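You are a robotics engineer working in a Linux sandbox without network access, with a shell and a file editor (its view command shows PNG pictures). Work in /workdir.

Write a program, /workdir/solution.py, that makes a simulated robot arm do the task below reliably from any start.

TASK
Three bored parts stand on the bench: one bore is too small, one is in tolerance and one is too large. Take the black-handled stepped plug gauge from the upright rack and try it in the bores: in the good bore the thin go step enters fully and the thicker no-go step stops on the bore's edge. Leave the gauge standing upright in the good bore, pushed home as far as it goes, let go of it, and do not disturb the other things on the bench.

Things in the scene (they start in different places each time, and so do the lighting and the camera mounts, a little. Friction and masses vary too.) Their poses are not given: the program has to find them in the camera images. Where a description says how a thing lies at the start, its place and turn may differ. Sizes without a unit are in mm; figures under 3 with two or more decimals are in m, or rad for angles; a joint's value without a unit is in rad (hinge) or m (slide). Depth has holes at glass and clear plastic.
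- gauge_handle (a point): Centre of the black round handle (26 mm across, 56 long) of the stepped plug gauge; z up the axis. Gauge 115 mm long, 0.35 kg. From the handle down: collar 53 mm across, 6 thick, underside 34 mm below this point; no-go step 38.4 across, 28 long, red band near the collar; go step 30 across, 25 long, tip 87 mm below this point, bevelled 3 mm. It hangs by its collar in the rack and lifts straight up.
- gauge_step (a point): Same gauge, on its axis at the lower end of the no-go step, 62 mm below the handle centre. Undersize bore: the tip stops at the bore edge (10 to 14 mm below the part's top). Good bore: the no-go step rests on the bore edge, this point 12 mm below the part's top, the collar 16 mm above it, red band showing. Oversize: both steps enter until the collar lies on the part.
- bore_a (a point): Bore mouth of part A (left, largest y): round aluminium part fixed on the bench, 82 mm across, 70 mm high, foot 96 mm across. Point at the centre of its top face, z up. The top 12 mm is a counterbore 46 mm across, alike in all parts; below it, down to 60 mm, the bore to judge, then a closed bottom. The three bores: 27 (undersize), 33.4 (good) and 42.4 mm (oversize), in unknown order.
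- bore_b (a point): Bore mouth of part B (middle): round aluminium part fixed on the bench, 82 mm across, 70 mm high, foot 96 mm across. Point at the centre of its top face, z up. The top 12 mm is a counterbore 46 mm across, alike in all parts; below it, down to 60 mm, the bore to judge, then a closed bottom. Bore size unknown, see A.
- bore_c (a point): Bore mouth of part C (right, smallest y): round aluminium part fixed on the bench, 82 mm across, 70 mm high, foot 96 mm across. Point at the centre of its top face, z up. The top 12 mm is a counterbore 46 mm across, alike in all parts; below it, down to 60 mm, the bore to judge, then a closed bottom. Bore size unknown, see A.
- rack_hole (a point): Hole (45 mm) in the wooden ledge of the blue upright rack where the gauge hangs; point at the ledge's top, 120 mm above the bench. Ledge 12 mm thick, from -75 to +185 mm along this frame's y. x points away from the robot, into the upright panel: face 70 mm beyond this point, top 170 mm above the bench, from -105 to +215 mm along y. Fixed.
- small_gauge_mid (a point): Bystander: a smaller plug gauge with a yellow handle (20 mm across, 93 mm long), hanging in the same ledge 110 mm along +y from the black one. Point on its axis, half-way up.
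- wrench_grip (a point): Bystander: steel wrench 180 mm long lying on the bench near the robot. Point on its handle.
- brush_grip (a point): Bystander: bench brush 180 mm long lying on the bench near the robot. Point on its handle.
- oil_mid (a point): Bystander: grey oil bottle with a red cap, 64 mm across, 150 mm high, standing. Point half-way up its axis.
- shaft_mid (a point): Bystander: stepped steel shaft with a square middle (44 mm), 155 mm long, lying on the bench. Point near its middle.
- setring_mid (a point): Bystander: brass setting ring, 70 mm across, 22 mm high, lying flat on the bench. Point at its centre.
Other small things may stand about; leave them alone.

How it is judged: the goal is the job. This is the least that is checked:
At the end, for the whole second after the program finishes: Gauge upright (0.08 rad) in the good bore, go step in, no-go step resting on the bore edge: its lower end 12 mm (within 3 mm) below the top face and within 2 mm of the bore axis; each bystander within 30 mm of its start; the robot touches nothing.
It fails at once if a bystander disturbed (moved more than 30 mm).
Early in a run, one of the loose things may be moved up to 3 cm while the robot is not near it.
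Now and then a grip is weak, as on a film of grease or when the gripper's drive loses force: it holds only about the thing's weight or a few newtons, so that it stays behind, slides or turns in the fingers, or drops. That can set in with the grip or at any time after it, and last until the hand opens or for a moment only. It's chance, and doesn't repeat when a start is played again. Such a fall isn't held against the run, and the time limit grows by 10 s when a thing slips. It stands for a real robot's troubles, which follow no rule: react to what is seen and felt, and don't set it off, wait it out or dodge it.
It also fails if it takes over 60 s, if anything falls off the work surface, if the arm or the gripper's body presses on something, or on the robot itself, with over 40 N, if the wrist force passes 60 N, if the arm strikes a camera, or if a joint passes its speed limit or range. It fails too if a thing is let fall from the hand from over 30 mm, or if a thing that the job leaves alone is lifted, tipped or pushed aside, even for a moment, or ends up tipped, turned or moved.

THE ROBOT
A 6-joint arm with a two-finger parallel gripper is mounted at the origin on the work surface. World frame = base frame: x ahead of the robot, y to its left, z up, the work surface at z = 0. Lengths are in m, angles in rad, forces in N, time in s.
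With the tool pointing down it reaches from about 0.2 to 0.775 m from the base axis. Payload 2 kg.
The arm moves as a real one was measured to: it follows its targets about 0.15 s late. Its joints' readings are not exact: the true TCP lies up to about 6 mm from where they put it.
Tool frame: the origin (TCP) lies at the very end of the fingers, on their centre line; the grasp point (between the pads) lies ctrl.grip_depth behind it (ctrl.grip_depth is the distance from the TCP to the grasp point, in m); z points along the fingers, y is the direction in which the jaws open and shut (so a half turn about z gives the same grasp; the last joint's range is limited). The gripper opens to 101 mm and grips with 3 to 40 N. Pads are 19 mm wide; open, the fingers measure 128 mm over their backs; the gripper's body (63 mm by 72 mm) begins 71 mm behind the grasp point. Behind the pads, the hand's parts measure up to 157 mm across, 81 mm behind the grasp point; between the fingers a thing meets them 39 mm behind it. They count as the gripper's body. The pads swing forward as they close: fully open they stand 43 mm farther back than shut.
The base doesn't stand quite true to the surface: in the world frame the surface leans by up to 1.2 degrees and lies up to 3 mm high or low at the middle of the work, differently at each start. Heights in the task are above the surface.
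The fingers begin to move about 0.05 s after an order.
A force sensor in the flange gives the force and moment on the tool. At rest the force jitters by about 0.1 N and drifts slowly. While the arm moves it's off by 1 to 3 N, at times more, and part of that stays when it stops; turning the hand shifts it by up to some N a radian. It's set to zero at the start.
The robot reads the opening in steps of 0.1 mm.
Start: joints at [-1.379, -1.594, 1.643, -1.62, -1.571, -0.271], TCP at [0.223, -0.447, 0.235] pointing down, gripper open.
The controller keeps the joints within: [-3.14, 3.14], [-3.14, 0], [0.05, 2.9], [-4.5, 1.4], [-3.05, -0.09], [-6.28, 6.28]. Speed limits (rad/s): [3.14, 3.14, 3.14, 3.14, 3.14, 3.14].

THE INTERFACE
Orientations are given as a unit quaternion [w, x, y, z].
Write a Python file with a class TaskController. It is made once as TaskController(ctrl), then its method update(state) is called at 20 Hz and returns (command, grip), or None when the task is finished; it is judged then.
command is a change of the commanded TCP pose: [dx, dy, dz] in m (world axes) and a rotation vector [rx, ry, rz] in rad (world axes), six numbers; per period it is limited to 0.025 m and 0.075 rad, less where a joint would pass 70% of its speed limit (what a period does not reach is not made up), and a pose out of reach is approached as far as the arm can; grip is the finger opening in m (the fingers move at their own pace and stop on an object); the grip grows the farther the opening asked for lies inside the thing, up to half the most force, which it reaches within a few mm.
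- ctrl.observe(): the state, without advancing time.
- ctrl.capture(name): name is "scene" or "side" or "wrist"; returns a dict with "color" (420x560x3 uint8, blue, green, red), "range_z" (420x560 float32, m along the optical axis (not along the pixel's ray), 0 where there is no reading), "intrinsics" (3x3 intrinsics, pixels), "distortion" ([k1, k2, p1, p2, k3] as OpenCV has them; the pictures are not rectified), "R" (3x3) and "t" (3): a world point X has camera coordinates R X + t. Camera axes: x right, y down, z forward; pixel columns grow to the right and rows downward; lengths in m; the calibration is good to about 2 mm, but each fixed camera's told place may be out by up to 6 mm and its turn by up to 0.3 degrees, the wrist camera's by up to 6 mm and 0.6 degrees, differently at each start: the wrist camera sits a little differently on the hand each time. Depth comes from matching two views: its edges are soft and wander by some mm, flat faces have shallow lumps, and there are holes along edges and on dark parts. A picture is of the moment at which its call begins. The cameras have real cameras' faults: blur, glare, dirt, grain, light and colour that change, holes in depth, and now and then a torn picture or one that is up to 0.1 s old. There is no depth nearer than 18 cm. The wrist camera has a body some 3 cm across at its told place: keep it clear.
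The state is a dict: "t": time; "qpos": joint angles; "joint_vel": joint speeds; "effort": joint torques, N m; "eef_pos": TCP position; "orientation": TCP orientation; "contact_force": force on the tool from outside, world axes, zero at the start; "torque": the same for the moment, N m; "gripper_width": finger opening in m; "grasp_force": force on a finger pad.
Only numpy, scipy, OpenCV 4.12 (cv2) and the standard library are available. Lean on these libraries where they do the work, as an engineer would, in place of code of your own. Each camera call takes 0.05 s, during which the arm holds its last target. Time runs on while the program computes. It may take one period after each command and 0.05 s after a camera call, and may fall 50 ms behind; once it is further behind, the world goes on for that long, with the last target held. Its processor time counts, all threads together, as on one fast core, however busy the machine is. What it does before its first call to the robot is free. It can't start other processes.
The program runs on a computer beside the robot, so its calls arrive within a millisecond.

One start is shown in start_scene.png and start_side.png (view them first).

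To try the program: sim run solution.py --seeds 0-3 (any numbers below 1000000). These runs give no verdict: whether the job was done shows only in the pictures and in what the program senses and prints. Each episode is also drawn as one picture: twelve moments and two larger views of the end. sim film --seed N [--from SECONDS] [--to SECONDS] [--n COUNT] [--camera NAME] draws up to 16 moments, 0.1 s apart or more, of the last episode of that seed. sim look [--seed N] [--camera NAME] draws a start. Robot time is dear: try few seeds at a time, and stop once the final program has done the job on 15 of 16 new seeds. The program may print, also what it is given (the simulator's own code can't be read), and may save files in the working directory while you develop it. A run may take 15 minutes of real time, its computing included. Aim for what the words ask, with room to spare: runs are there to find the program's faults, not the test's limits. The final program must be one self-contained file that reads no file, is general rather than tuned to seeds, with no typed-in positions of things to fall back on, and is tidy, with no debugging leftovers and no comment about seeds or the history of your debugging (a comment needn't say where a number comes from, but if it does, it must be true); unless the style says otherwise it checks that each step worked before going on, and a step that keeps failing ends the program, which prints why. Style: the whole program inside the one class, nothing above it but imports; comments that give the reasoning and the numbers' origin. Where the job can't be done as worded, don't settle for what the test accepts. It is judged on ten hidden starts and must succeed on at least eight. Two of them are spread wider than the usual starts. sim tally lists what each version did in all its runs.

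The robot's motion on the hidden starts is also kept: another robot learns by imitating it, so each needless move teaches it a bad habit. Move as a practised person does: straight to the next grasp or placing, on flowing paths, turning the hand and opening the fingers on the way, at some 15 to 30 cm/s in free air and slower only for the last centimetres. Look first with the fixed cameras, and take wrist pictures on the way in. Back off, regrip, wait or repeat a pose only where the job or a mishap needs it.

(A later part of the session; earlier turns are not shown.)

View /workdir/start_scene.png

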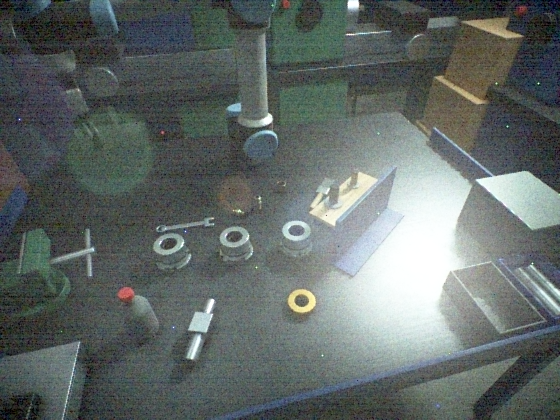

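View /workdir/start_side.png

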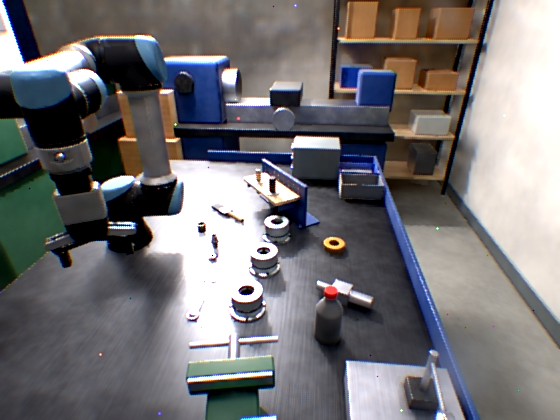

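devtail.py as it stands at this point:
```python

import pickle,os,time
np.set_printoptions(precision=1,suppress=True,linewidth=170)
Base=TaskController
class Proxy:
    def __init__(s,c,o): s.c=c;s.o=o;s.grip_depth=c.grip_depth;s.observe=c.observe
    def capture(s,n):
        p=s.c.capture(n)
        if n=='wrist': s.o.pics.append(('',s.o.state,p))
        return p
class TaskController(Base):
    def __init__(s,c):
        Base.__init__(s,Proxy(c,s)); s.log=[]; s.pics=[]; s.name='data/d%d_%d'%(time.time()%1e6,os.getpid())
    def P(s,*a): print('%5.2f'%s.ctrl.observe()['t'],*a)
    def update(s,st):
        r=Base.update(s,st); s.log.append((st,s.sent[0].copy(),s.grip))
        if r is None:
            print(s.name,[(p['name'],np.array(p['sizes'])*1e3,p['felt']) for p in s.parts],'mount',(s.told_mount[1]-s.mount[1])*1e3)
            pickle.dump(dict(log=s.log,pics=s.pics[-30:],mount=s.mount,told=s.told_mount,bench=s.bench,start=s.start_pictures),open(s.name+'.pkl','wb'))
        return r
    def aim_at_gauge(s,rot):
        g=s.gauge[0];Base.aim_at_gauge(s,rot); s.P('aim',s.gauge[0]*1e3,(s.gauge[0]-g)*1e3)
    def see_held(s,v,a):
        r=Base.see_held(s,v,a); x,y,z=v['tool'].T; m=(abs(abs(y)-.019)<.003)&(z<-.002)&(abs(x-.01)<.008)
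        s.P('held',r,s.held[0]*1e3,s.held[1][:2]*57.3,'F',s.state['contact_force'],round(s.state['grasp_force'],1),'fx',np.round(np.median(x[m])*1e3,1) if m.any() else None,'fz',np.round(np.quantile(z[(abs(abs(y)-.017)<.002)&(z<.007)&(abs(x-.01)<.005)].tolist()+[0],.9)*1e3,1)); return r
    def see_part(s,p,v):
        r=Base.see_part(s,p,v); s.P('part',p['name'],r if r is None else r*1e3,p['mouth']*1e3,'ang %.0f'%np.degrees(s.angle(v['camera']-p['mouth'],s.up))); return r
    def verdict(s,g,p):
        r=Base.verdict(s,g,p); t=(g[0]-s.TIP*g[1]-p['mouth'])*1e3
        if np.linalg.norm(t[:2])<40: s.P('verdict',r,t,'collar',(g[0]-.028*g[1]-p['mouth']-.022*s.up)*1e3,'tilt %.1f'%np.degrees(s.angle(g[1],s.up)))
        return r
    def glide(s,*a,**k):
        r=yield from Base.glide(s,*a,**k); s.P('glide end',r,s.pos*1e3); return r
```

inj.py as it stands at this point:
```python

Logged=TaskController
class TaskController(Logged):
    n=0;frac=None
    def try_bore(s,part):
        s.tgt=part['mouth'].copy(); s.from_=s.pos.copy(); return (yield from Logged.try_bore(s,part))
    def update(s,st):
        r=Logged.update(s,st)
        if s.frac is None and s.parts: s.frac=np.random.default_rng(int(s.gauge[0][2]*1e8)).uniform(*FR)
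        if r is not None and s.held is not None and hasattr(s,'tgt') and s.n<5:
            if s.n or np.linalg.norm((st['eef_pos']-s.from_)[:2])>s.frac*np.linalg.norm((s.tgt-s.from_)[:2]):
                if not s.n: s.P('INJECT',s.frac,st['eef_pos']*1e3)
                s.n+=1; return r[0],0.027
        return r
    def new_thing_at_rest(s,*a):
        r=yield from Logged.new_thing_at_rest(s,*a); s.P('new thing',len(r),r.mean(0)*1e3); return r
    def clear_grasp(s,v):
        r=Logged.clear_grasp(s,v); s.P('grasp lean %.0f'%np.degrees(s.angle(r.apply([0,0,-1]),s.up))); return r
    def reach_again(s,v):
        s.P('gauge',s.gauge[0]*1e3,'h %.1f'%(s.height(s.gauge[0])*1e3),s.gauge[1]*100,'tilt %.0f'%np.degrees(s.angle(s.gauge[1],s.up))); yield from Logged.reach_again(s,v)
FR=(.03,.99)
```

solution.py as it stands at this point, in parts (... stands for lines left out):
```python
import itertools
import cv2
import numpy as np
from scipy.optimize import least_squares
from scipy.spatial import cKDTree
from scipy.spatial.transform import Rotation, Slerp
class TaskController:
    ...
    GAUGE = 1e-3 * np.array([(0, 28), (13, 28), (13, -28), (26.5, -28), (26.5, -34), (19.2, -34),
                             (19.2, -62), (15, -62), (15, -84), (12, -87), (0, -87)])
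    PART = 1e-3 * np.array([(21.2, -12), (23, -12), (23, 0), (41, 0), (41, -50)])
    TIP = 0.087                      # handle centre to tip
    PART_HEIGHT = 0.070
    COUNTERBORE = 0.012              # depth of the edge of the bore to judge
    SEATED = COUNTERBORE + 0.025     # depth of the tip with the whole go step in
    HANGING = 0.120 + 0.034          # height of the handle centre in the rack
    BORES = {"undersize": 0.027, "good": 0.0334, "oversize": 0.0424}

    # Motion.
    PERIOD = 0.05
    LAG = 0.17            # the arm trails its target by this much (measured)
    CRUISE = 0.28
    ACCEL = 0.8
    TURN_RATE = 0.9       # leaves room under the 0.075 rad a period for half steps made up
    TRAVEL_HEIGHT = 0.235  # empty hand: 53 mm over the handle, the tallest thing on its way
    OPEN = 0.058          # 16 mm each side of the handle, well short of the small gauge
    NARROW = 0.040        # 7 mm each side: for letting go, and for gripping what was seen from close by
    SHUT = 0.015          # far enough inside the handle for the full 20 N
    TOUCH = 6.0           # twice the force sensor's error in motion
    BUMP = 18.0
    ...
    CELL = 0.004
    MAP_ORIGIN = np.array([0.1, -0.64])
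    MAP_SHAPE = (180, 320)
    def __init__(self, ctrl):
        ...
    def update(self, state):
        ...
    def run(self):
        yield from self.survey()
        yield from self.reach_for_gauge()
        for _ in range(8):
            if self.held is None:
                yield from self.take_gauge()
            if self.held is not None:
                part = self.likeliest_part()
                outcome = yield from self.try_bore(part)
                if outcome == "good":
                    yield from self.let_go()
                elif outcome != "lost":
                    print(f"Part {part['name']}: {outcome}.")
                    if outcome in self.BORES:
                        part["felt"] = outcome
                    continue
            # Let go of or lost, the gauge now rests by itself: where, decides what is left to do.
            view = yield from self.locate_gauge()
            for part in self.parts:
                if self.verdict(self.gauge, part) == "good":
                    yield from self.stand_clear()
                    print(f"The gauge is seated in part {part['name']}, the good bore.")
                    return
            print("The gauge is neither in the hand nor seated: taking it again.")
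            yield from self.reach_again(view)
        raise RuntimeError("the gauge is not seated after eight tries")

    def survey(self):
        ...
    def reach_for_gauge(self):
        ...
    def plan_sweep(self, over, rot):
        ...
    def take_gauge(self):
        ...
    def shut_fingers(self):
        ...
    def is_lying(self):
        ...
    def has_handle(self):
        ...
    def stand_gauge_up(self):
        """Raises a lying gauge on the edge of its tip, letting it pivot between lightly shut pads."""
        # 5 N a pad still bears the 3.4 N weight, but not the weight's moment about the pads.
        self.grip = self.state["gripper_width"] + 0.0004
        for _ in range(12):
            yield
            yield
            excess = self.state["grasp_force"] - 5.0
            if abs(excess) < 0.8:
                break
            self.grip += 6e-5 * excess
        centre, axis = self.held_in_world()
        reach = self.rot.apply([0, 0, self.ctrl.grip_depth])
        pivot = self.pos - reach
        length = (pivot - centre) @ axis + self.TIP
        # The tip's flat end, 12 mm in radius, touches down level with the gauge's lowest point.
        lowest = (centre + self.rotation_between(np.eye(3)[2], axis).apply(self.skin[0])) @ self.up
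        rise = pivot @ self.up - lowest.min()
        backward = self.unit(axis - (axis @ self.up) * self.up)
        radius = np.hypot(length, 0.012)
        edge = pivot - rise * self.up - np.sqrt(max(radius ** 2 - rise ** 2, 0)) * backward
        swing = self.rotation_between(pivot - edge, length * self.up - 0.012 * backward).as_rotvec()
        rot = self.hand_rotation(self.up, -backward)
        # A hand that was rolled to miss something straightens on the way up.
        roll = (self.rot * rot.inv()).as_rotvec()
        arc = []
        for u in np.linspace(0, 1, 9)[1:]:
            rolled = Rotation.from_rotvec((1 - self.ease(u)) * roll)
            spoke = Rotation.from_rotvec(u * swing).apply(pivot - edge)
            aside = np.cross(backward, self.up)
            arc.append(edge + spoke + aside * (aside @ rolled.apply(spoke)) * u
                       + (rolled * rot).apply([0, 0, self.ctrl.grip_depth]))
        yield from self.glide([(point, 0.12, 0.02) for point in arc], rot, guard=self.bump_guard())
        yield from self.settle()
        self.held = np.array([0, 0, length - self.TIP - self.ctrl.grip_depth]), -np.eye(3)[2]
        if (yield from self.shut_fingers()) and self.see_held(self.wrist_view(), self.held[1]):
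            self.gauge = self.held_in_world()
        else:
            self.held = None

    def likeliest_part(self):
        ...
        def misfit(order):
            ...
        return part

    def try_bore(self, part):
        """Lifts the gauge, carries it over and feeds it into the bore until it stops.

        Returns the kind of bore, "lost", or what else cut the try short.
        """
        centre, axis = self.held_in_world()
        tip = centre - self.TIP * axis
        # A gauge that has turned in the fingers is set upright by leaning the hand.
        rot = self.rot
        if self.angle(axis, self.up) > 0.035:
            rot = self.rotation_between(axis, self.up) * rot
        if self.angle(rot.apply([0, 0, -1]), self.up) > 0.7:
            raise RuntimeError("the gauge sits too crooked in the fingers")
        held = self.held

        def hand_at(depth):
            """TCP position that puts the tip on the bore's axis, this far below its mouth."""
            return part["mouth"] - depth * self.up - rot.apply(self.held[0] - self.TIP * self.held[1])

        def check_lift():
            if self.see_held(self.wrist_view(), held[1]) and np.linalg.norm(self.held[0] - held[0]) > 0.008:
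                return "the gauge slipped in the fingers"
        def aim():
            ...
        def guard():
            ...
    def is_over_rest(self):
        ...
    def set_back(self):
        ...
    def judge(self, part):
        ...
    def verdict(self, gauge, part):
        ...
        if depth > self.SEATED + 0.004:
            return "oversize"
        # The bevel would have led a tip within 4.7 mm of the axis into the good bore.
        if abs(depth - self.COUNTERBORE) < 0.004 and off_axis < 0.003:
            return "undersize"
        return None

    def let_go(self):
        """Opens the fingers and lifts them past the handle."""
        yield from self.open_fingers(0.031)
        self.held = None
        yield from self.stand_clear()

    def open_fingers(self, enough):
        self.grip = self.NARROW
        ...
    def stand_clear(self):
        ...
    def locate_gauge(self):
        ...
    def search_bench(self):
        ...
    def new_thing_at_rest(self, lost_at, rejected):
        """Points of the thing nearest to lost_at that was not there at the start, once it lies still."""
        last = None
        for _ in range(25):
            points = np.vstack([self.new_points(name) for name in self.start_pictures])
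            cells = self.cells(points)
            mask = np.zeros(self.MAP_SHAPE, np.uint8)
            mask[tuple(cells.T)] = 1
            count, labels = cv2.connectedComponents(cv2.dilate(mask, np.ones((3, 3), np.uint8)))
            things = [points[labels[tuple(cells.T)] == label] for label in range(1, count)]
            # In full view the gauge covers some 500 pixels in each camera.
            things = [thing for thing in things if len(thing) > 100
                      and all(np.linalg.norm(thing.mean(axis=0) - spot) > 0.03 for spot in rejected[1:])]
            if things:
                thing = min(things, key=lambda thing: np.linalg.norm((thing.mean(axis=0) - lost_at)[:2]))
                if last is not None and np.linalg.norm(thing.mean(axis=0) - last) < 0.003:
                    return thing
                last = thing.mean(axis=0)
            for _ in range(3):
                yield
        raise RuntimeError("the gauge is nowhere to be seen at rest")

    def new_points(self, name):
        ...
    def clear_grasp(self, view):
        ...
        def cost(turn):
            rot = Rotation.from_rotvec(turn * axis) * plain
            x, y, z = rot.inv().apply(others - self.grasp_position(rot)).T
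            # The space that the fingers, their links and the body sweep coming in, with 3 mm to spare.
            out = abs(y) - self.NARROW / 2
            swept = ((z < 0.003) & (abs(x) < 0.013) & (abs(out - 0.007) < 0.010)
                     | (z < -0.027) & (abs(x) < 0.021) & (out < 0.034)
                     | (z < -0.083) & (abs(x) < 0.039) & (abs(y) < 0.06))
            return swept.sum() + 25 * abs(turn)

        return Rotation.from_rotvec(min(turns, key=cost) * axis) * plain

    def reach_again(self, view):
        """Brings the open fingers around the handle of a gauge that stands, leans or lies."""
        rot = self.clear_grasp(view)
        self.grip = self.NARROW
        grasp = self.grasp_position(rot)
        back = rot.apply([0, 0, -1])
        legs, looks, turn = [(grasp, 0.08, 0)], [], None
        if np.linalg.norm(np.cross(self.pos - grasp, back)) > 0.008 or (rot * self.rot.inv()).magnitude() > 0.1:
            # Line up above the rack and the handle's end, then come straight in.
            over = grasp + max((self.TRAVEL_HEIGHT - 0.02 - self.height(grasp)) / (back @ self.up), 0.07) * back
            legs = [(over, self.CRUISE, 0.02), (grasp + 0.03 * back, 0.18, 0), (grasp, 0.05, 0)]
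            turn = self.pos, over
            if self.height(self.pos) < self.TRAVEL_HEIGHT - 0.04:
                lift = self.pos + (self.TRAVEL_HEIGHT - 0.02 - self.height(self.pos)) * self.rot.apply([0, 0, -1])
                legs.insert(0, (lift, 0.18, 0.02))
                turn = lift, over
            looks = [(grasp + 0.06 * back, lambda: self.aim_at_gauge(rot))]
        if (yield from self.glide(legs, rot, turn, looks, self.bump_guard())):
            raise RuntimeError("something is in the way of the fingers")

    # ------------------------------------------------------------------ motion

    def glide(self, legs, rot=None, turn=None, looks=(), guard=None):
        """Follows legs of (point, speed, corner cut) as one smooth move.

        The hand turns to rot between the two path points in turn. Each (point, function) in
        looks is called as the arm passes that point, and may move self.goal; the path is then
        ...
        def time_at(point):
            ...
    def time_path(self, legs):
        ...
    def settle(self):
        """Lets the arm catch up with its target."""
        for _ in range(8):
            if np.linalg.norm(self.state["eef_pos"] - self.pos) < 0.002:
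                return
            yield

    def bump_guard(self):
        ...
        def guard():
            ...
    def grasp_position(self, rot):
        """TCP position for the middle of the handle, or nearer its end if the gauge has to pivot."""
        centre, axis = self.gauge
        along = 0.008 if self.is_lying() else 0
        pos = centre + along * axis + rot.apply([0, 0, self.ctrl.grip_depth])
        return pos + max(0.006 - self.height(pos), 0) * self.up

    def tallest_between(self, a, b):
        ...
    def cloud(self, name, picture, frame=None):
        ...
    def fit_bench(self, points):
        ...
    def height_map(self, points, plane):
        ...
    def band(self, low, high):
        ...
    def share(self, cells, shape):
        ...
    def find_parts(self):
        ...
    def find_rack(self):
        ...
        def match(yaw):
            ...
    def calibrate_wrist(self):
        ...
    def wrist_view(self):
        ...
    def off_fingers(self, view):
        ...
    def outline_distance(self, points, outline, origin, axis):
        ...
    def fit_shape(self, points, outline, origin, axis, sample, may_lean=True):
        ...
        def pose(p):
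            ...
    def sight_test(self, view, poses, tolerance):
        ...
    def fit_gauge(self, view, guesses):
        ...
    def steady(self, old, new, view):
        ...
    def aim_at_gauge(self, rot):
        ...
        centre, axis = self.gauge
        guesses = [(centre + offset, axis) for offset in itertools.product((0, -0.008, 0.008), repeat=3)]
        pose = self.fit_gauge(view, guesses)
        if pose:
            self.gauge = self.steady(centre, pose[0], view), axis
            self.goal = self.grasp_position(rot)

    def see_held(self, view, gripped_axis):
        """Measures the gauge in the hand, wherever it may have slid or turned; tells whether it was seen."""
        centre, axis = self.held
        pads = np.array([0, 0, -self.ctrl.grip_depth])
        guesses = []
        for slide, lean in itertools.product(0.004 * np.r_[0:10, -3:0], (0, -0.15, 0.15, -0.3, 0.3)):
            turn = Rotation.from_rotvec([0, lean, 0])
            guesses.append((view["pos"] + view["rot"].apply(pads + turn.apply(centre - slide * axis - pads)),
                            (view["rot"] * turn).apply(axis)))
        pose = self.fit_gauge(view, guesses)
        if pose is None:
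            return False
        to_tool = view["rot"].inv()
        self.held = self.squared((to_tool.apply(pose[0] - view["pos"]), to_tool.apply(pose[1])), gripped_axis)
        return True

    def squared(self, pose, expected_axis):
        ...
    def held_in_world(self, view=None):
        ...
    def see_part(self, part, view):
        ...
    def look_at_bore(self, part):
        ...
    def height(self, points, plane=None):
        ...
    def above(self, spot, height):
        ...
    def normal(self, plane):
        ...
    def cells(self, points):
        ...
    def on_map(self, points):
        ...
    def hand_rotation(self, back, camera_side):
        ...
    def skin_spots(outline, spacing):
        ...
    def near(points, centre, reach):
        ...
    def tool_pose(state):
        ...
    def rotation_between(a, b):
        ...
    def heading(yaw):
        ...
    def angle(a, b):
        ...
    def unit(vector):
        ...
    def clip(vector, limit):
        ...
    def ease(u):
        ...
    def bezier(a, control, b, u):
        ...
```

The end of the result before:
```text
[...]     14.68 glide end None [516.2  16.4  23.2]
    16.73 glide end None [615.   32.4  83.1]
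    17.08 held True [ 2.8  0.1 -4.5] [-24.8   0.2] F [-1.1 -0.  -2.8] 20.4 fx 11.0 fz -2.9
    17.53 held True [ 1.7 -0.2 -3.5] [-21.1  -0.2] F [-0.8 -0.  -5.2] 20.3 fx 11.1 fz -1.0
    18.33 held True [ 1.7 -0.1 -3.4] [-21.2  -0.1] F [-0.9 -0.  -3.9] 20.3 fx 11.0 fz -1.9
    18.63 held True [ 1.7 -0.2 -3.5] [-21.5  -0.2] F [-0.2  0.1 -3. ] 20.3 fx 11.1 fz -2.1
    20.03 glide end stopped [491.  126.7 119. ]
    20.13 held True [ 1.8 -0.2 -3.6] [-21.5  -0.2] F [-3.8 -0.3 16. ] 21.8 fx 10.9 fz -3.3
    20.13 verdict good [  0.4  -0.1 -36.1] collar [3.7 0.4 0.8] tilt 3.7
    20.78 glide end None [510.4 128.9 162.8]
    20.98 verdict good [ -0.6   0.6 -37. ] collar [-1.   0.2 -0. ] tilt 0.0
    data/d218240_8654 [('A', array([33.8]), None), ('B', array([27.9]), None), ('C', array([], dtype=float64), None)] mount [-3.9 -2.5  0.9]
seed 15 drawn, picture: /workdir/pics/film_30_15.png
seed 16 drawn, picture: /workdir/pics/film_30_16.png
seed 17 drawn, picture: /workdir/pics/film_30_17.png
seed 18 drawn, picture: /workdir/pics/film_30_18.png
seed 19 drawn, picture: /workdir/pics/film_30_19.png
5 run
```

```bash
cd /workdir; python3 - <<'E'
import pickle,numpy as np,cv2
np.set_printoptions(precision=2,suppress=True,linewidth=150)
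d=pickle.load(open('data/d218221_5821.pkl','rb'))
for st,p,g in d['log']:
  if st['t']>8.1 and (st['t']>11 or round(st['t']*20)%4==0): print('%.2f'%st['t'],(p*1e3).round(),(st['eef_pos']*1e3).round(),st['contact_force'].round(),st['qpos'],st['joint_vel'].round(1))
cv2.imwrite('pics/a.png',np.hstack([p[2]['color'] for p in d['pics'][-2:]]))
E
```

View /workdir/pics/film_30_15.png

View /workdir/pics/a.png

```text
8.18 [ 541. -119.  229.] [ 540. -119.  229.] [-3. -1.  0.] [-0.47 -1.46  1.52 -1.62 -1.55 -1.06] [ 0.  0. -0.  0.  0. -0.]
8.22 [ 542. -119.  229.] [ 540. -119.  229.] [-3. -1.  1.] [-0.47 -1.46  1.52 -1.62 -1.55 -1.07] [ 0.  0. -0.  0. -0. -0.]
8.38 [ 546. -119.  228.] [ 541. -119.  229.] [-3. -1.  0.] [-0.47 -1.45  1.51 -1.61 -1.55 -1.08] [ 0.   0.1 -0.2  0.1 -0.  -0.2]
8.43 [ 548. -119.  228.] [ 542. -119.  229.] [-3. -1.  0.] [-0.47 -1.45  1.5  -1.6  -1.56 -1.09] [ 0.   0.2 -0.2  0.2 -0.  -0.2]
8.57 [ 556. -120.  227.] [ 547. -119.  228.] [-3. -1.  0.] [-0.46 -1.41  1.45 -1.56 -1.56 -1.13] [ 0.   0.3 -0.4  0.3 -0.  -0.4]
8.62 [ 559. -121.  226.] [ 549. -120.  228.] [-3. -0.  1.] [-0.46 -1.4   1.43 -1.54 -1.56 -1.15] [ 0.1  0.3 -0.5  0.4 -0.  -0.4]
8.78 [ 571. -122.  225.] [ 557. -120.  227.] [-3. -2.  1.] [-0.45 -1.33  1.35 -1.48 -1.57 -1.22] [ 0.1  0.5 -0.6  0.5 -0.1 -0.5]
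8.82 [ 576. -122.  224.] [ 560. -121.  227.] [-4. -1.  1.] [-0.45 -1.31  1.32 -1.45 -1.57 -1.24] [ 0.1  0.5 -0.7  0.6 -0.1 -0.5]
8.97 [ 592. -124.  222.] [ 572. -122.  225.] [-4. -1.  1.] [-0.43 -1.23  1.2  -1.36 -1.59 -1.33] [ 0.1  0.6 -0.9  0.7 -0.1 -0.6]
9.03 [ 597. -124.  221.] [ 577. -122.  224.] [-3. -1.  1.] [-0.42 -1.19  1.16 -1.33 -1.59 -1.36] [ 0.1  0.7 -0.9  0.7 -0.1 -0.6]
9.18 [ 614. -126.  219.] [ 593. -124.  222.] [-3. -1.  1.] [-0.4  -1.09  1.01 -1.22 -1.62 -1.45] [ 0.1  0.8 -1.1  0.8 -0.2 -0.6]
9.22 [ 619. -126.  218.] [ 598. -125.  222.] [-3. -2.  1.] [-0.4  -1.05  0.95 -1.18 -1.62 -1.47] [ 0.2  0.8 -1.2  0.8 -0.2 -0.6]
9.38 [ 636. -128.  216.] [ 615. -126.  220.] [-3. -2.  1.] [-0.37 -0.93  0.76 -1.05 -1.65 -1.56] [ 0.2  0.9 -1.4  0.9 -0.2 -0.6]
9.43 [ 641. -128.  215.] [ 621. -127.  219.] [-3. -1.  1.] [-0.37 -0.88  0.69 -1.   -1.66 -1.59] [ 0.2  0.9 -1.5  1.  -0.2 -0.5]
9.57 [ 655. -130.  213.] [ 638. -129.  217.] [-3. -3.  1.] [-0.34 -0.73  0.43 -0.84 -1.69 -1.67] [ 0.1  1.1 -2.   1.2 -0.2 -0.4]
9.62 [ 659. -130.  213.] [ 643. -129.  217.] [-3. -2.  1.] [-0.34 -0.67  0.33 -0.78 -1.7  -1.69] [ 0.1  1.1 -2.1  1.2 -0.2 -0.4]
9.78 [ 669. -131.  211.] [ 648. -129.  211.] [-2. -3.  1.] [-0.32 -0.54  0.11 -0.65 -1.72 -1.74] [ 0.1  0.5 -0.7  0.4 -0.2 -0.4]
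9.82 [ 672. -131.  210.] [ 648. -129.  208.] [-2. -2.  1.] [-0.32 -0.53  0.08 -0.64 -1.73 -1.76] [ 0.1  0.3 -0.4  0.3 -0.1 -0.3]
9.97 [ 677. -132.  206.] [ 647. -128.  201.] [-2. -2.  2.] [-0.31 -0.5   0.06 -0.62 -1.75 -1.8 ] [ 0.1  0.1 -0.1  0.  -0.1 -0.2]
10.03 [ 677. -133.  201.] [ 647. -128.  198.] [-2. -2.  2.] [-0.31 -0.5   0.05 -0.62 -1.75 -1.81] [ 0.   0.1 -0.   0.  -0.1 -0.2]
10.18 [ 665. -134.  180.] [ 648. -129.  190.] [-2. -3.  1.] [-0.31 -0.51  0.12 -0.66 -1.76 -1.83] [-0.  -0.5  1.2 -0.7 -0.  -0. ]
10.22 [ 660. -134.  172.] [ 648. -130.  186.] [-2. -3.  3.] [-0.31 -0.54  0.19 -0.7  -1.76 -1.83] [-0.  -0.7  1.6 -0.9 -0.  -0. ]
10.38 [ 646. -135.  150.] [ 638. -131.  167.] [-2. -2.  2.] [-0.31 -0.65  0.45 -0.85 -1.76 -1.84] [-0.  -0.6  1.6 -0.9 -0.  -0. ]
10.43 [ 641. -135.  142.] [ 633. -131.  160.] [-2. -3.  1.] [-0.31 -0.68  0.52 -0.89 -1.76 -1.84] [-0.  -0.6  1.4 -0.9 -0.  -0. ]
10.57 [ 626. -136.  119.] [ 618. -132.  138.] [-2. -3.  2.] [-0.32 -0.75  0.71 -1.01 -1.77 -1.84] [-0.  -0.4  1.1 -0.7 -0.  -0. ]
10.62 [ 621. -137.  112.] [ 613. -132.  130.] [-2. -3.  1.] [-0.32 -0.77  0.76 -1.05 -1.77 -1.85] [-0.  -0.3  1.  -0.7 -0.  -0. ]
10.78 [ 606. -138.   89.] [ 598. -133.  107.] [-2. -2.  1.] [-0.33 -0.82  0.9  -1.14 -1.77 -1.85] [-0.  -0.3  0.8 -0.6 -0.  -0. ]
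10.82 [ 601. -138.   82.] [ 593. -133.  100.] [-2. -3.  1.] [-0.33 -0.83  0.94 -1.17 -1.77 -1.85] [-0.1 -0.2  0.8 -0.6 -0.  -0. ]
10.97 [ 587. -139.   59.] [ 578. -134.   77.] [-3. -3.  1.] [-0.34 -0.86  1.05 -1.25 -1.78 -1.86] [-0.1 -0.2  0.7 -0.5 -0.  -0. ]
11.03 [ 581. -139.   50.] [ 573. -135.   69.] [-2. -2.  1.] [-0.34 -0.87  1.09 -1.28 -1.78 -1.86] [-0.1 -0.2  0.7 -0.5 -0.  -0. ]
11.07 [ 578. -139.   45.] [ 568. -135.   62.] [-2. -2.  1.] [-0.34 -0.88  1.12 -1.31 -1.78 -1.87] [-0.1 -0.2  0.7 -0.5 -0.  -0. ]
11.18 [ 576. -139.   43.] [ 559. -135.   47.] [-1. -2.  4.] [-0.35 -0.89  1.18 -1.35 -1.78 -1.87] [-0.  -0.1  0.5 -0.4 -0.1 -0. ]
11.22 [ 575. -139.   41.] [ 556. -136.   42.] [-2. -3.  2.] [-0.35 -0.89  1.2  -1.37 -1.78 -1.87] [-0.  -0.1  0.4 -0.3 -0.  -0. ]
11.28 [ 575. -139.   41.] [ 553. -136.   38.] [12. -2. 14.] [-0.35 -0.9   1.22 -1.38 -1.78 -1.87] [-0.  -0.1  0.3 -0.3  0.  -0. ]
```

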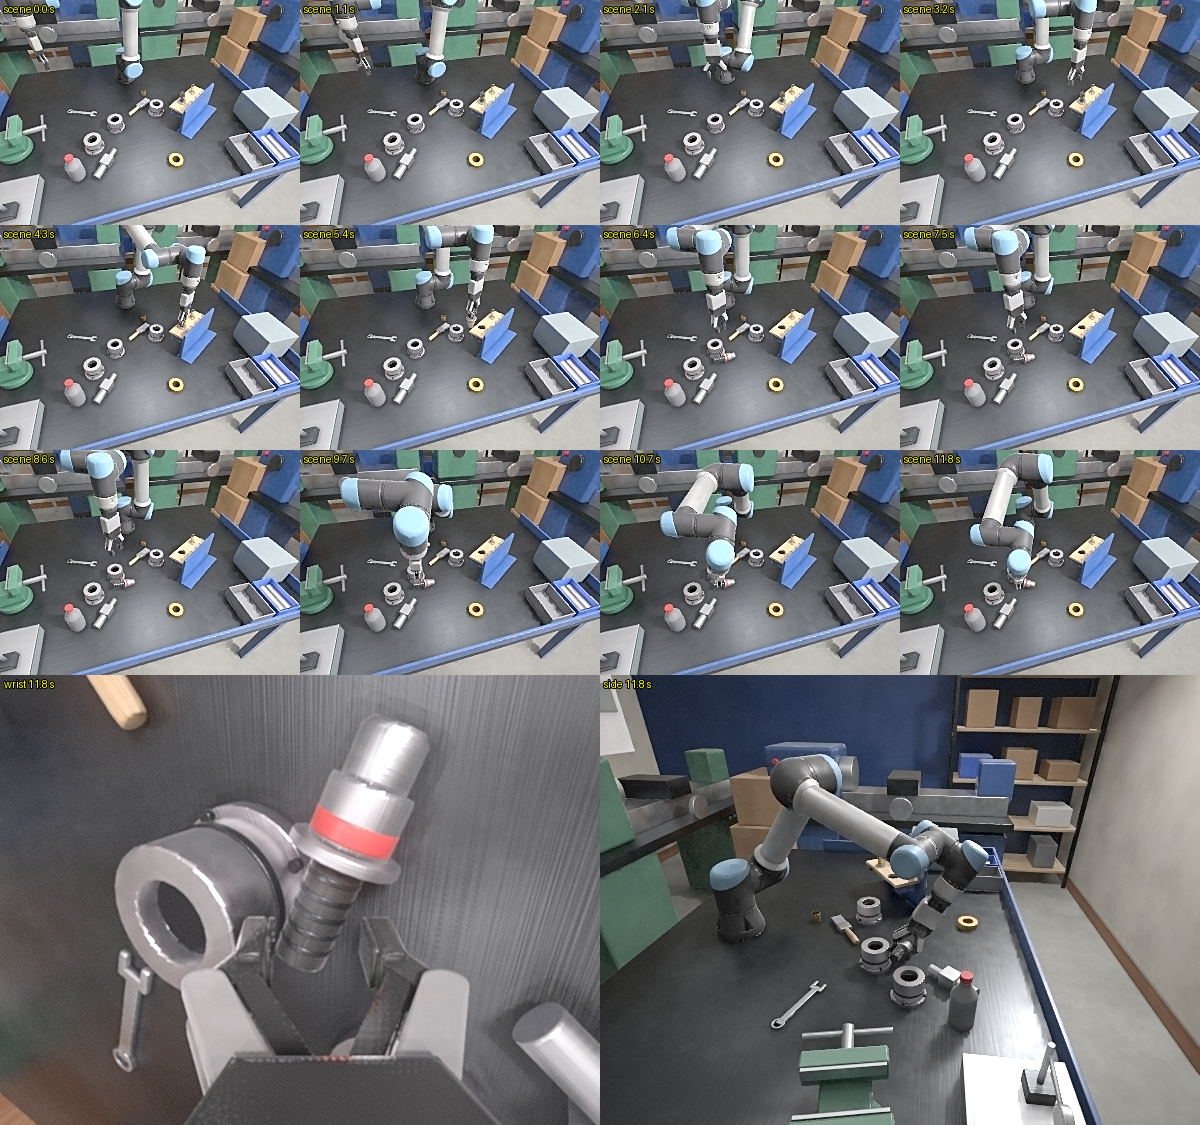

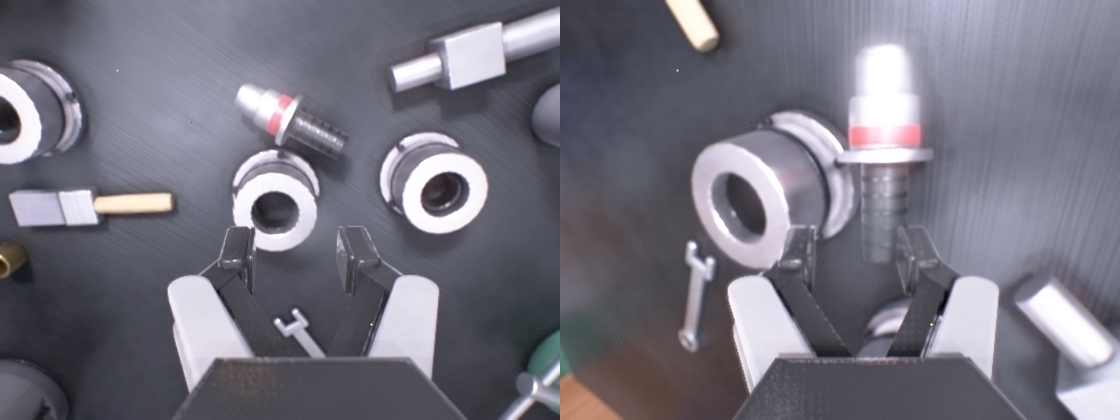

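```bash
cd /workdir; python3 - <<'E'
s=open('solution.py').read()
def between(a,b,new):
    global s
    i=s.index(a);j=s.index(b,i);s=s[:i]+new+s[j:]
def rep(a,b):
    global s
    assert a in s,a
    s=s.replace(a,b)
rep('"""Raises a lying gauge on the edge of its tip, letting it pivot between lightly shut pads."""','"""Draws a lying gauge back the way the hand came, letting it swing down between lightly shut pads."""')
between("        centre, axis = self.held_in_world()\n        reach =","        if (yield from self.shut_fingers()) and",'''        # The tip is 95 mm from the pads, so after 110 mm the gauge hangs free.
        yield from self.glide([(self.pos + self.rot.apply([0, 0, -0.11]), 0.12, 0)], guard=self.bump_guard())
        yield from self.settle()
        # The pads' friction stops the swing about 0.4 rad short (measured); leaning the hand makes that up.
        axis = Rotation.from_rotvec([0, 0.4, 0]).apply([0, 0, -1])
        self.held = np.array([0, 0, -self.ctrl.grip_depth]) - self.OFF_CENTRE * axis, axis
''')
rep('''        if (yield from self.shut_fingers()) and self.see_held(self.wrist_view(), self.held[1]):
            self.gauge = self.held_in_world()
        else:
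            self.held = None
''','''        if (yield from self.shut_fingers()):
            for _ in range(3):
                if self.see_held(self.wrist_view()):
                    return
                yield
            raise RuntimeError("the gauge is in the fingers, but the camera cannot tell how")
        self.held = None
''')
rep("def see_held(self, view, gripped_axis):","def see_held(self, view, gripped_axis=None):")
rep('''        self.held = self.squared((to_tool.apply(pose[0] - view["pos"]), to_tool.apply(pose[1])), gripped_axis)
''','''        self.held = to_tool.apply(pose[0] - view["pos"]), to_tool.apply(pose[1])
        if gripped_axis is not None:
            self.held = self.squared(self.held, gripped_axis)
''')
rep("along = 0.008 if","along = self.OFF_CENTRE if")
rep('''    TOUCH =''','''    OFF_CENTRE = 0.008    # a lying gauge is gripped this much nearer the handle's end, for leverage
    TOUCH =''')
rep('''            rot = self.rotation_between(axis, self.up) * rot
        if self.angle(rot.apply([0, 0, -1]), self.up) > 0.7:
''','''            rot = self.rotation_between(axis, self.up) * rot
            # Leaning outwards costs reach: spin about the gauge until there is enough.
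            spins = [Rotation.from_rotvec(0.5 * n * self.up) * rot for n in (0, 1, -1, 2, -2, 3, -3)]
            rot = next((spin for spin in spins if self.in_reach(self.above(part["mouth"], 0.22), spin)), rot)
        if self.angle(rot.apply([0, 0, -1]), self.up) > 0.75:
''')
rep('''            return swept.sum() + 25 * abs(turn)
''','''            too_far = not self.in_reach(self.entry(rot)[0], rot)
            return too_far, swept.sum() + 25 * abs(turn)
''')
between("    def reach_again(","    # ------------------------------------------------------------------ motion",'''    def entry(self, rot):
        """The way to a new grip: a point above all things, one 70 mm back along the fingers, and the grasp."""
        grasp = self.grasp_position(rot)
        lined_up = grasp + rot.apply([0, 0, -0.07])
        return self.above(lined_up, max(self.TRAVEL_HEIGHT - 0.02, self.height(lined_up))), lined_up, grasp

    def reach_again(self, view):
        """Brings the open fingers around the handle of a gauge that stands, leans or lies; tells whether they got there."""
        rot = self.clear_grasp(view)
        over, lined_up, grasp = self.entry(rot)
        if not self.in_reach(over, rot):
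            raise RuntimeError("the gauge has fallen out of reach")
        legs, looks, turn = [(grasp, 0.08, 0)], [], None
        aside = np.linalg.norm(np.cross(self.pos - grasp, self.unit(lined_up - grasp)))
        if aside > 0.004 or (rot * self.rot.inv()).magnitude() > 0.1:
            legs = [(over, self.CRUISE, 0.02), (lined_up, 0.18, 0.015), (grasp, 0.06, 0)]
            looks, turn = [(lined_up, lambda: self.aim_at_gauge(rot))], (self.pos, over)
            if self.height(self.pos) < self.height(over) - 0.02:
                lift = self.pos + self.rot.apply([0, 0, self.height(self.pos) - self.height(over)])
                legs, turn = [(lift, 0.18, 0.02)] + legs, (lift, over)
        if not (yield from self.glide(legs, rot, turn, looks, self.bump_guard())):
            return True
        yield from self.glide([(self.pos + lined_up - grasp, 0.15, 0)])
        return False

    def in_reach(self, pos, rot):
        """The wrist, 333 mm behind the TCP, is 0.86 m from the shoulder at the arm's stated reach."""
        return np.linalg.norm(pos + rot.apply([0, 0, -0.333]) - [0, 0, 0.16]) < 0.86

''')
rep('''        for _ in range(8):
            if self.held is None:
''','''        at_handle = True
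        for _ in range(8):
            if self.held is None and at_handle:
''')
rep("            yield from self.reach_again(view)","            at_handle = yield from self.reach_again(view)")
rep("for _ in range(25):\n            points","for _ in range(40):\n            points")
open('solution.py','w').write(s)
s=open('devtail.py').read()
rep("def see_held(s,v,a):","def see_held(s,v,a=None):");open('devtail.py','w').write(s)
s=open('inj.py').read()
rep("; yield from Logged.reach_again(s,v)","; return (yield from Logged.reach_again(s,v))");open('inj.py','w').write(s)
E
python3 -c "
from scipy.spatial.transform import Rotation as R;print(R.from_rotvec([0,.4,0]).apply([0,0,-1]))"
cat solution.py devtail.py inj.py > dev.py; sim run dev.py --seeds 15,18,20,21,22 | grep -vE ' (part|aim) '
```

```text
[-0.38941834  0.         -0.92106099]
seed 15: ran (19.04 s, 0.44 s of it while the program computed)
  peaks (forces smoothed over 0.04 s; joint_speed as a share of its limit): {'wrist_N': 6.96, 'joint_speed': 0.48}
  printed:
     3.93 glide end None [497.  242.9 142.4]
     4.78 held True [ -0.4  -0.3 -15.1] [0. 0.] F [-1.4 -0.7 -4.1] 18.3 fx 10.5 fz 4.3
     5.83 INJECT 0.3926354130976796 [536.9  37.5 222.4]
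     6.23 glide end lost [ 565.7 -112.3  220.3]
     7.08 new thing 817 [ 564.9 -101.    26.9]
     7.48 glide end None [ 540.  -117.8  229. ]
    The gauge is neither in the hand nor seated: taking it again.
     7.84 gauge [ 567.2 -132.3   31.2] h 37.4 [ 15.1 -96.4  22.1] tilt 76
     7.84 grasp lean 33
    11.54 glide end None [ 561.6 -140.2   19.9]
    13.49 glide end None [ 621.7 -136.8  111.9]
    13.84 held True [-1.4 -0.3 -1. ] [-10.4  -0.3] F [-2.6 -2.7 -2.9] 20.6 fx 10.4 fz 3.5
    14.29 held True [-1.2 -0.5 -0.9] [-10.4  -0.3] F [-1.6 -2.6 -2.2] 20.6 fx 10.3 fz 1.3
    14.94 held True [-1.2 -0.7 -1. ] [-10.4  -0.3] F [-2.1 -2.  -1.9] 20.6 fx 10.4 fz 3.6
    15.39 held True [-1.3 -0.9 -1. ] [-10.4  -0.3] F [-2.1 -2.2 -1. ] 20.6 fx 10.7 fz 0.3
    16.74 glide end stopped [ 595.8 -260.6  113.4]
    16.84 held True [-1.1 -0.9 -1.1] [-10.4  -0.3] F [-3.2 -0.9  8.7] 21.6 fx 10.4 fz 2.1
    16.84 verdict good [  0.1  -0.3 -36.6] collar [ 0.  -1.   0.4] tilt 0.0
    17.49 glide end None [ 596.3 -253.4  158.4]
    17.69 verdict good [  0.8   0.7 -36.7] collar [0.7 0.1 0.3] tilt 0.0
    data/d218399_15816 [('A', array([27.1]), None), ('B', array([40.7]), None), ('C', array([], dtype=float64), None)] mount [ 1.  -3.9 -1.7]
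seed 18: ran (18.01 s, 0.41 s of it while the program computed)
  peaks (forces smoothed over 0.04 s; joint_speed as a share of its limit): {'wrist_N': 12.09, 'joint_speed': 0.25}
  printed:
     4.10 glide end None [614.3 222.3 145.3]
     4.95 held True [  0.   -0.2 -15.7] [0. 0.] F [ 1.5 -2.3 -3.8] 18.3 fx 10.7 fz 4.3
     5.35 INJECT 0.15618865012466432 [595.2 192.8 226.3]
     5.70 held False [  0.   -0.2 -15.7] [0. 0.] F [ 2.  -2.5 -0.4] 0.0 fx 10.9 fz 1.5
     5.75 glide end lost [524.   77.8 220.3]
     7.55 new thing 406 [544.6 184.4  35.9]
     8.25 glide end None [519.2 168.5 237.6]
    The gauge is neither in the hand nor seated: taking it again.
     8.61 gauge [524.7 177.1  38.6] h 35.9 [-92.7 -30.9  21.3] tilt 77
     8.61 grasp lean 0
    10.76 glide end None [518.6 174.6  25.3]
    12.71 glide end None [516.6 173.9 135.3]
    13.06 held True [-1.2 -0.7 -1.1] [-8.1  0.1] F [ 1.3 -3.2 -3.2] 20.6 fx 10.9 fz 1.1
    13.51 held True [-1.  -0.5 -1. ] [-8.1  0.1] F [ 0.5 -1.3 -3.5] 20.7 fx 10.7 fz 0.3
    13.86 held True [-1.  -0.5 -1. ] [-8.1  0.1] F [ 0.1 -2.4 -2.1] 20.7 fx 10.9 fz 2.4
    14.06 held True [-1.2 -0.8 -1. ] [-8.1  0.1] F [ 1.  -4.3 -1.9] 20.7 fx 10.8 fz -0.1
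    15.76 glide end stopped [519.   66.  121.6]
    15.86 held True [-1.5 -0.6 -1.1] [-8.1  0.1] F [-1.  -2.  14.9] 22.4 fx 10.6 fz 3.6
    15.86 verdict good [  0.6   2.2 -37. ] collar [-0.1  2.   0. ] tilt 0.1
    16.51 glide end None [524.1  67.8 167. ]
    16.71 verdict good [  1.1   2.2 -36.9] collar [0.5 2.  0.1] tilt 0.0
    data/d218399_15819 [('A', array([32.8]), None), ('B', array([26.]), None), ('C', array([39.9]), None)] mount [-4.7  0.9 -3.3]
seed 20: ran (8.95 s, 0.25 s of it while the program computed)
  peaks (forces smoothed over 0.04 s; joint_speed as a share of its limit): {'wrist_N': 4.15, 'joint_speed': 0.23}
  printed:
     4.55 glide end None [573.4 211.1 141. ]
     5.40 held True [  0.1  -0.2 -14.1] [0. 0.] F [-2.2 -7.5 -3.5] 18.2 fx 10.6 fz 3.9
     6.90 held True [  0.3  -0.5 -14. ] [0. 0.] F [-1.6 -6.4 -2.9] 18.3 fx 10.4 fz 2.8
     6.95 INJECT 0.874902633118759 [ 426.2 -109.4  230.7]
     7.35 glide end lost [ 406.7 -154.   175. ]
     7.65 verdict good [  0.6  -2.  -36.8] collar [ 0.  -1.4  0.2] tilt 0.0
    data/d218400_15817 [('A', array([28.2]), None), ('B', array([33.6]), None), ('C', array([], dtype=float64), None)] mount [ 0.7  1.1 -0.6]
seed 21: ran (22.72 s, 0.38 s of it while the program computed)
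  peaks (forces smoothed over 0.04 s; joint_speed as a share of its limit): {'wrist_N': 10.66, 'joint_speed': 0.29}
  printed:
     4.54 glide end None [507.7 198.2 140.2]
     5.39 held True [ -0.   -0.1 -15.4] [0. 0.] F [-1.4 -0.8 -3.7] 18.2 fx 10.1 fz 2.4
     6.44 INJECT 0.6327321569247712 [559.6  20.4 238.6]
     6.54 held True [  0.3  -0.1 -15. ] [0. 0.] F [-2.2  0.6 -2.8] 18.2 fx 10.0 fz 3.1
     6.89 glide end lost [581.3 -66.3 192.2]
     7.84 glide end None [581.3 -66.3 236.4]
     8.69 new thing 630 [ 672.9 -246.1   38. ]
     9.84 glide end None [ 655.3 -270.4  236.6]
    The gauge is neither in the hand nor seated: taking it again.
    10.18 gauge [ 655.1 -224.4   33.9] h 32.6 [-42.   88.2  21.2] tilt 78
    10.18 grasp lean 0
    15.43 glide end None [ 653.  -215.8   20.6]
    17.38 glide end None [ 654.9 -215.   130.6]
    17.73 held True [ 3.5 -0.  -6.9] [-26.5   0.4] F [ 0.5  0.2 -3.1] 20.9 fx 9.9 fz -1.5
    18.18 held True [ 3.7  0.  -6.8] [-26.5   0.4] F [ 0.9 -1.4 -2.1] 20.9 fx 10.0 fz -0.2
    18.73 held True [ 3.7  0.1 -7. ] [-26.5   0.4] F [-0.6 -0.  -1.7] 20.9 fx 10.1 fz -1.2
    19.02 held True [ 3.9  0.1 -6.8] [-26.5   0.4] F [-0.3  0.4 -1.7] 21.0 fx 10.0 fz -0.8
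    20.48 glide end stopped [578. -60. 116.]
    20.57 held True [ 3.7  0.2 -6.9] [-26.5   0.4] F [-1.4 -1.7 12.2] 22.4 fx 9.9 fz -0.0
    20.57 verdict good [ -0.5  -0.2 -36.8] collar [0.1 0.1 0.2] tilt 0.0
    21.27 glide end None [589.  -80.3 161.8]
    21.43 verdict good [ -0.   -0.6 -36.8] collar [ 0.6 -0.4  0.2] tilt 0.0
    data/d218400_15818 [('A', array([42.2]), None), ('B', array([33.3]), None), ('C', array([26.9]), None)] mount [ 0.6  0.1 -0.2]
seed 22: ran (19.65 s, 0.45 s of it while the program computed)
  peaks (forces smoothed over 0.04 s; joint_speed as a share of its limit): {'wrist_N': 10.42, 'joint_speed': 0.29}
  printed:
     4.12 glide end None [526.2 278.8 138.9]
     4.97 held True [  0.2  -0.1 -15.4] [0. 0.] F [ 1.5  0.1 -4.4] 18.3 fx 11.2 fz -0.9
     5.83 INJECT 0.2140044215066896 [491.3 134.6 226.1]
     6.22 glide end lost [453.7 -12.8 227.4]
     7.33 new thing 510 [346.4 -18.4  33.5]
     8.18 glide end None [318.2 -28.6 238.4]
    The gauge is neither in the hand nor seated: taking it again.
     8.55 gauge [342.4 -53.4  37. ] h 33.8 [-18.7 -95.2  24.2] tilt 76
     8.55 grasp lean 0
    12.05 glide end None [340.9 -60.6  24. ]
    14.00 glide end None [342.2 -60.2 134. ]
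    14.35 held True [-1.1 -0.4 -1.1] [-7.6 -0.1] F [ 2.1  0.6 -3.6] 20.6 fx 11.2 fz -3.9
    14.80 held True [-1.2 -0.3 -1.2] [-7.6 -0.1] F [ 1.6  2.  -4.2] 20.6 fx 11.1 fz -4.0
    15.70 held True [-1.   0.1 -1.1] [-7.6 -0.1] F [ 2.3  1.3 -3.7] 20.7 fx 11.2 fz -1.5
    15.95 held True [-1.1 -0.1 -1.1] [-7.6 -0.1] F [ 2.5 -0.5 -2.3] 20.7 fx 11.1 fz -3.3
    17.40 glide end stopped [ 372.8 -330.4  122.5]
    17.50 held True [-1.1 -0.3 -1.1] [-7.6 -0.1] F [ 0.8  3.8 11.5] 22.2 fx 11.3 fz -2.1
    17.50 verdict good [ -0.7  -0.7 -36.4] collar [-0.2 -0.5  0.6] tilt 0.0
    18.15 glide end None [ 374.6 -324.6  167.8]
    18.35 verdict good [ -0.7   0.6 -36.6] collar [-0.3  0.7  0.4] tilt 0.0
    data/d218416_18530 [('A', array([27.2]), None), ('B', array([42.6]), None), ('C', array([33.8]), None)] mount [-4.9  1.8  3. ]
seed 15 drawn, picture: /workdir/pics/film_35_15.png
seed 18 drawn, picture: /workdir/pics/film_35_18.png
seed 20 drawn, picture: /workdir/pics/film_35_20.png
seed 21 drawn, picture: /workdir/pics/film_35_21.png
seed 22 drawn, picture: /workdir/pics/film_35_22.png
5 run
```

```bash
cd /workdir; python3 - <<'E'
s=open('solution.py').read()
def rep(a,b):
    global s
    assert a in s,a
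    s=s.replace(a,b)
rep("about 0.4 rad short (measured)","0.15 to 0.45 rad short (measured)");rep("[0, 0.4, 0]).apply","[0, 0.3, 0]).apply")
rep("    TURN_RATE = 0.9       # leaves room under the 0.075 rad a period for half steps made up","    TURN_RATE = 1.3       # the controller allows 1.5")
rep("self.let_go()","self.let_go(part)")
rep('''    def let_go(self):
        """Opens the fingers and lifts them past the handle."""
''','''    def let_go(self, part):
        """Opens the fingers and lifts them past the handle."""
        # A gauge found near the end of its 1.7 mm of play is first eased to the middle.
        off_axis = self.gauge[0] - 0.045 * self.gauge[1] - part["mouth"]
        off_axis -= (off_axis @ self.up) * self.up
        if np.linalg.norm(off_axis) > 0.0013:
            yield from self.glide([(self.pos - self.clip(off_axis, 0.002), 0.02, 0)])
            yield from itertools.repeat(None, round(self.LAG / self.PERIOD))
''')
open('solution.py','w').write(s)
E
cat > inj2.py <<'E'

Logged=TaskController
class TaskController(Logged):
    def likeliest_part(s):
        g=Logged.likeliest_part(s)
        return next((p for p in s.parts if p is not g and not p['felt']),g)
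E
cat solution.py devtail.py inj2.py > dev.py; sim run dev.py --seeds 23-24 | grep -vE ' (aim) '
```

```text
seed 23: ran (16.4 s, 0.2 s of it while the program computed)
  peaks (forces smoothed over 0.04 s; joint_speed as a share of its limit): {'wrist_N': 8.66, 'joint_speed': 0.21}
  printed:
     1.35 part C [ 474.9 -306.5   77. ] [ 478.5 -301.1   77. ] ang 17
     2.55 part A [475.2  46.9  73.4] [476.2  49.1  73.4] ang 20
     2.75 part B [ 638.1 -107.2   76.4] [ 639.8 -102.7   76.4] ang 25
     3.90 glide end None [579.2 199.3 140.9]
     4.75 held True [  0.2   0.4 -15.5] [0. 0.] F [-5.   3.4 -4.5] 18.2 fx 9.7 fz 3.5
     5.50 part A [474.9  47.3  74.1] [476.1  49.1  74.1] ang 26
     5.50 held True [  0.3   0.  -15.3] [0. 0.] F [-4.1  3.8 -3.6] 18.3 fx 9.6 fz 3.1
     6.00 part A [475.3  46.7  73.7] [475.3  46.7  74.2] ang 19
     6.00 held True [  0.3   0.1 -15.4] [0. 0.] F [-6.5  3.6 -2.5] 18.3 fx 9.6 fz 3.5
     8.10 glide end None [474.9  47.  102.8]
     8.20 held True [  0.1   0.  -15.4] [0. 0.] F [-5.5  3.2 -2.5] 18.3 fx 9.5 fz 3.5
     8.20 part A [475.8  46.6  73.8] [475.8  46.6  73.8] ang 25
     8.20 verdict oversize [ -0.7  -0.2 -42.3] collar [-0.8  0.1 -5.3] tilt 0.1
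    Part A: oversize.
     8.65 held True [  0.3   0.  -15.4] [0. 0.] F [-5.3  2.7 -4.4] 18.3 fx 9.7 fz 5.3
     9.95 part C [ 475.  -306.6   77.7] [ 475.  -301.1   77.8] ang 27
     9.95 held True [  0.1   0.4 -15.5] [0. 0.] F [-5.9  3.6 -2.4] 18.3 fx 9.4 fz 4.4
    10.20 part C [ 474.9 -307.    77.2] [ 475.1 -305.3   80.1] ang 22
    10.20 held True [  0.3   0.1 -15.4] [0. 0.] F [-5.1  2.7 -2.5] 18.3 fx 9.6 fz 5.0
    10.90 glide end stopped [ 474.6 -304.8  132.8]
    11.00 held True [ -0.1   0.2 -15.7] [0. 0.] F [-3.7  0.3 -0.9] 19.0 fx 9.4 fz 4.4
    11.00 part C [ 475.2 -306.9   77.2] [ 475.1 -306.9   77.4] ang 22
    11.00 verdict undersize [ -0.1   0.9 -13.4] collar [-0.2  1.3 23.6] tilt 0.0
    Part C: undersize.
    11.45 held True [  0.3   0.3 -15.3] [0. 0.] F [-5.8  3.  -3.4] 18.5 fx 9.6 fz 3.5
    12.25 part B [ 638.7 -106.9   75.9] [ 641.1 -103.8   75.9] ang 6
    12.25 held True [  0.2   0.5 -15.4] [0. 0.] F [-6.2  2.8 -2.6] 18.5 fx 9.5 fz 3.9
    12.50 part B [ 638.7 -107.1   76.1] [ 639.7 -106.    74.1] ang 16
    12.50 held True [  0.3   0.3 -15.3] [0. 0.] F [-4.4  3.8 -1.2] 18.5 fx 9.4 fz 4.4
    13.80 glide end stopped [ 639.1 -105.5  109. ]
    13.90 held True [  0.2  -0.1 -15.6] [0. 0.] F [-7.1  4.4  9.5] 19.7 fx 9.6 fz 4.4
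    13.90 part B [ 638.4 -106.8   76.2] [ 638.4 -106.8   76.1] ang 24
    13.90 verdict good [  1.2   0.8 -36.9] collar [1.1 1.2 0.1] tilt 0.0
    14.05 glide end None [ 638.  -106.7  110.9]
    14.95 glide end None [ 637.8 -106.1  169.2]
    15.10 part B [ 638.2 -106.8   76.2] [ 638.2 -106.8   76.2] ang 20
    15.10 verdict good [  0.1   0.2 -36.8] collar [-0.1  0.6  0.2] tilt 0.0
    The gauge is seated in part B, the good bore.
    data/d218485_24708 [('A', array([40.8]), 'oversize'), ('B', array([33.1]), None), ('C', array([27.]), 'undersize')] mount [-0.9  1.1 -4.6]
seed 24: ran (15.72 s, 0.23 s of it while the program computed)
  peaks (forces smoothed over 0.04 s; joint_speed as a share of its limit): {'wrist_N': 14.08, 'joint_speed': 0.25}
  printed:
     2.23 part B [468.4 -30.8  73.6] [468.1 -31.3  73.6] ang 14
     2.38 part C [ 552.2 -176.2   72.5] [ 550.8 -178.4   72.5] ang 23
     2.77 part A [505.  135.   76.4] [504.4 134.1  76.4] ang 18
     4.03 glide end None [641.9 194.4 147.7]
     4.88 held True [  0.8  -0.4 -14.3] [0. 0.] F [ 2.  -2.  -5.2] 18.4 fx 11.2 fz 0.6
     5.47 part A [505.  136.1  76.2] [503.8 135.5  76.2] ang 27
     5.47 held True [  0.4  -0.4 -14.5] [0. 0.] F [ 1.9 -0.9 -4.8] 18.4 fx 11.2 fz 2.6
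     5.97 part A [504.7 135.8  76.5] [504.6 135.8  76.2] ang 17
     5.97 held True [  0.6  -1.1 -14.5] [0. 0.] F [ 1.2 -1.3 -3.5] 18.4 fx 11.4 fz 2.6
     8.07 glide end None [504.7 134.3 105.7]
     8.18 held True [  0.5  -0.3 -14.4] [0. 0.] F [ 1.4 -2.1 -4.3] 18.4 fx 11.1 fz 0.2
     8.18 part A [504.6 136.   76.1] [504.6 136.   76.1] ang 23
     8.18 verdict oversize [  0.7  -0.2 -42.9] collar [ 0.3 -0.7 -5.9] tilt 0.1
    Part A: oversize.
     8.62 held True [  0.4  -0.3 -14.5] [0. 0.] F [ 1.5 -1.3 -5.1] 18.4 fx 11.1 fz 1.6
     9.78 part C [ 551.4 -175.8   71.8] [ 551.8 -178.3   71.8] ang 27
     9.78 held True [  0.4  -0.5 -14.5] [0. 0.] F [ 1.3 -1.9 -4.2] 18.4 fx 11.4 fz 1.3
    10.03 part C [ 552.1 -177.2   71.7] [ 552.2 -177.4   71.4] ang 19
    10.03 held True [  0.9  -0.3 -14.3] [0. 0.] F [ 2.  -2.  -3.3] 18.4 fx 11.1 fz 2.4
    10.68 glide end stopped [ 551.1 -178.9  126.4]
    10.78 held True [  0.6  -0.8 -14.4] [0. 0.] F [-1.6  1.2 15.9] 20.5 fx 11.1 fz 3.6
    10.78 part C [ 551.7 -177.    71.5] [ 551.7 -177.    71.5] ang 20
    10.78 verdict undersize [  0.4   0.1 -15.2] collar [-0.1 -0.4 21.8] tilt 0.0
    Part C: undersize.
    11.22 held True [  0.4  -0.6 -14.5] [0. 0.] F [ 2.6 -3.3 -3.7] 18.4 fx 11.2 fz 2.0
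    11.68 part B [468.1 -30.5  73. ] [468.4 -31.1  73. ] ang 17
    11.68 held True [  0.6  -0.3 -14.4] [0. 0.] F [ 1.4 -2.6 -4.7] 18.4 fx 11.1 fz 2.5
    11.93 part B [468.  -30.4  73.2] [468.1 -30.5  73.4] ang 17
    11.93 held True [  0.4  -0.6 -14.6] [0. 0.] F [ 0.8 -1.  -2.4] 18.5 fx 11.3 fz 2.0
    13.43 glide end stopped [467.9 -31.6 106.7]
    13.53 held True [  0.6  -0.4 -14.4] [0. 0.] F [-1.3 -0.8 12.2] 19.9 fx 11.3 fz 1.4
    13.53 part B [468.1 -30.   72.9] [468.1 -30.   72.9] ang 22
    13.53 verdict good [  1.   -0.  -37.4] collar [ 0.5 -0.5 -0.4] tilt 0.0
    14.28 glide end None [467.1 -32.4 165.4]
    14.43 part B [467.8 -30.   73.3] [467.8 -30.   73.2] ang 18
    14.43 verdict good [  1.4  -0.3 -37.2] collar [ 0.9 -0.7 -0.2] tilt 0.0
    The gauge is seated in part B, the good bore.
    data/d218485_24709 [('A', array([40.5]), 'oversize'), ('B', array([33.]), None), ('C', array([26.5]), 'undersize')] mount [ 3.2 -3.1  4.1]
seed 23 drawn, picture: /workdir/pics/film_37_23.png
seed 24 drawn, picture: /workdir/pics/film_37_24.png
2 run
```

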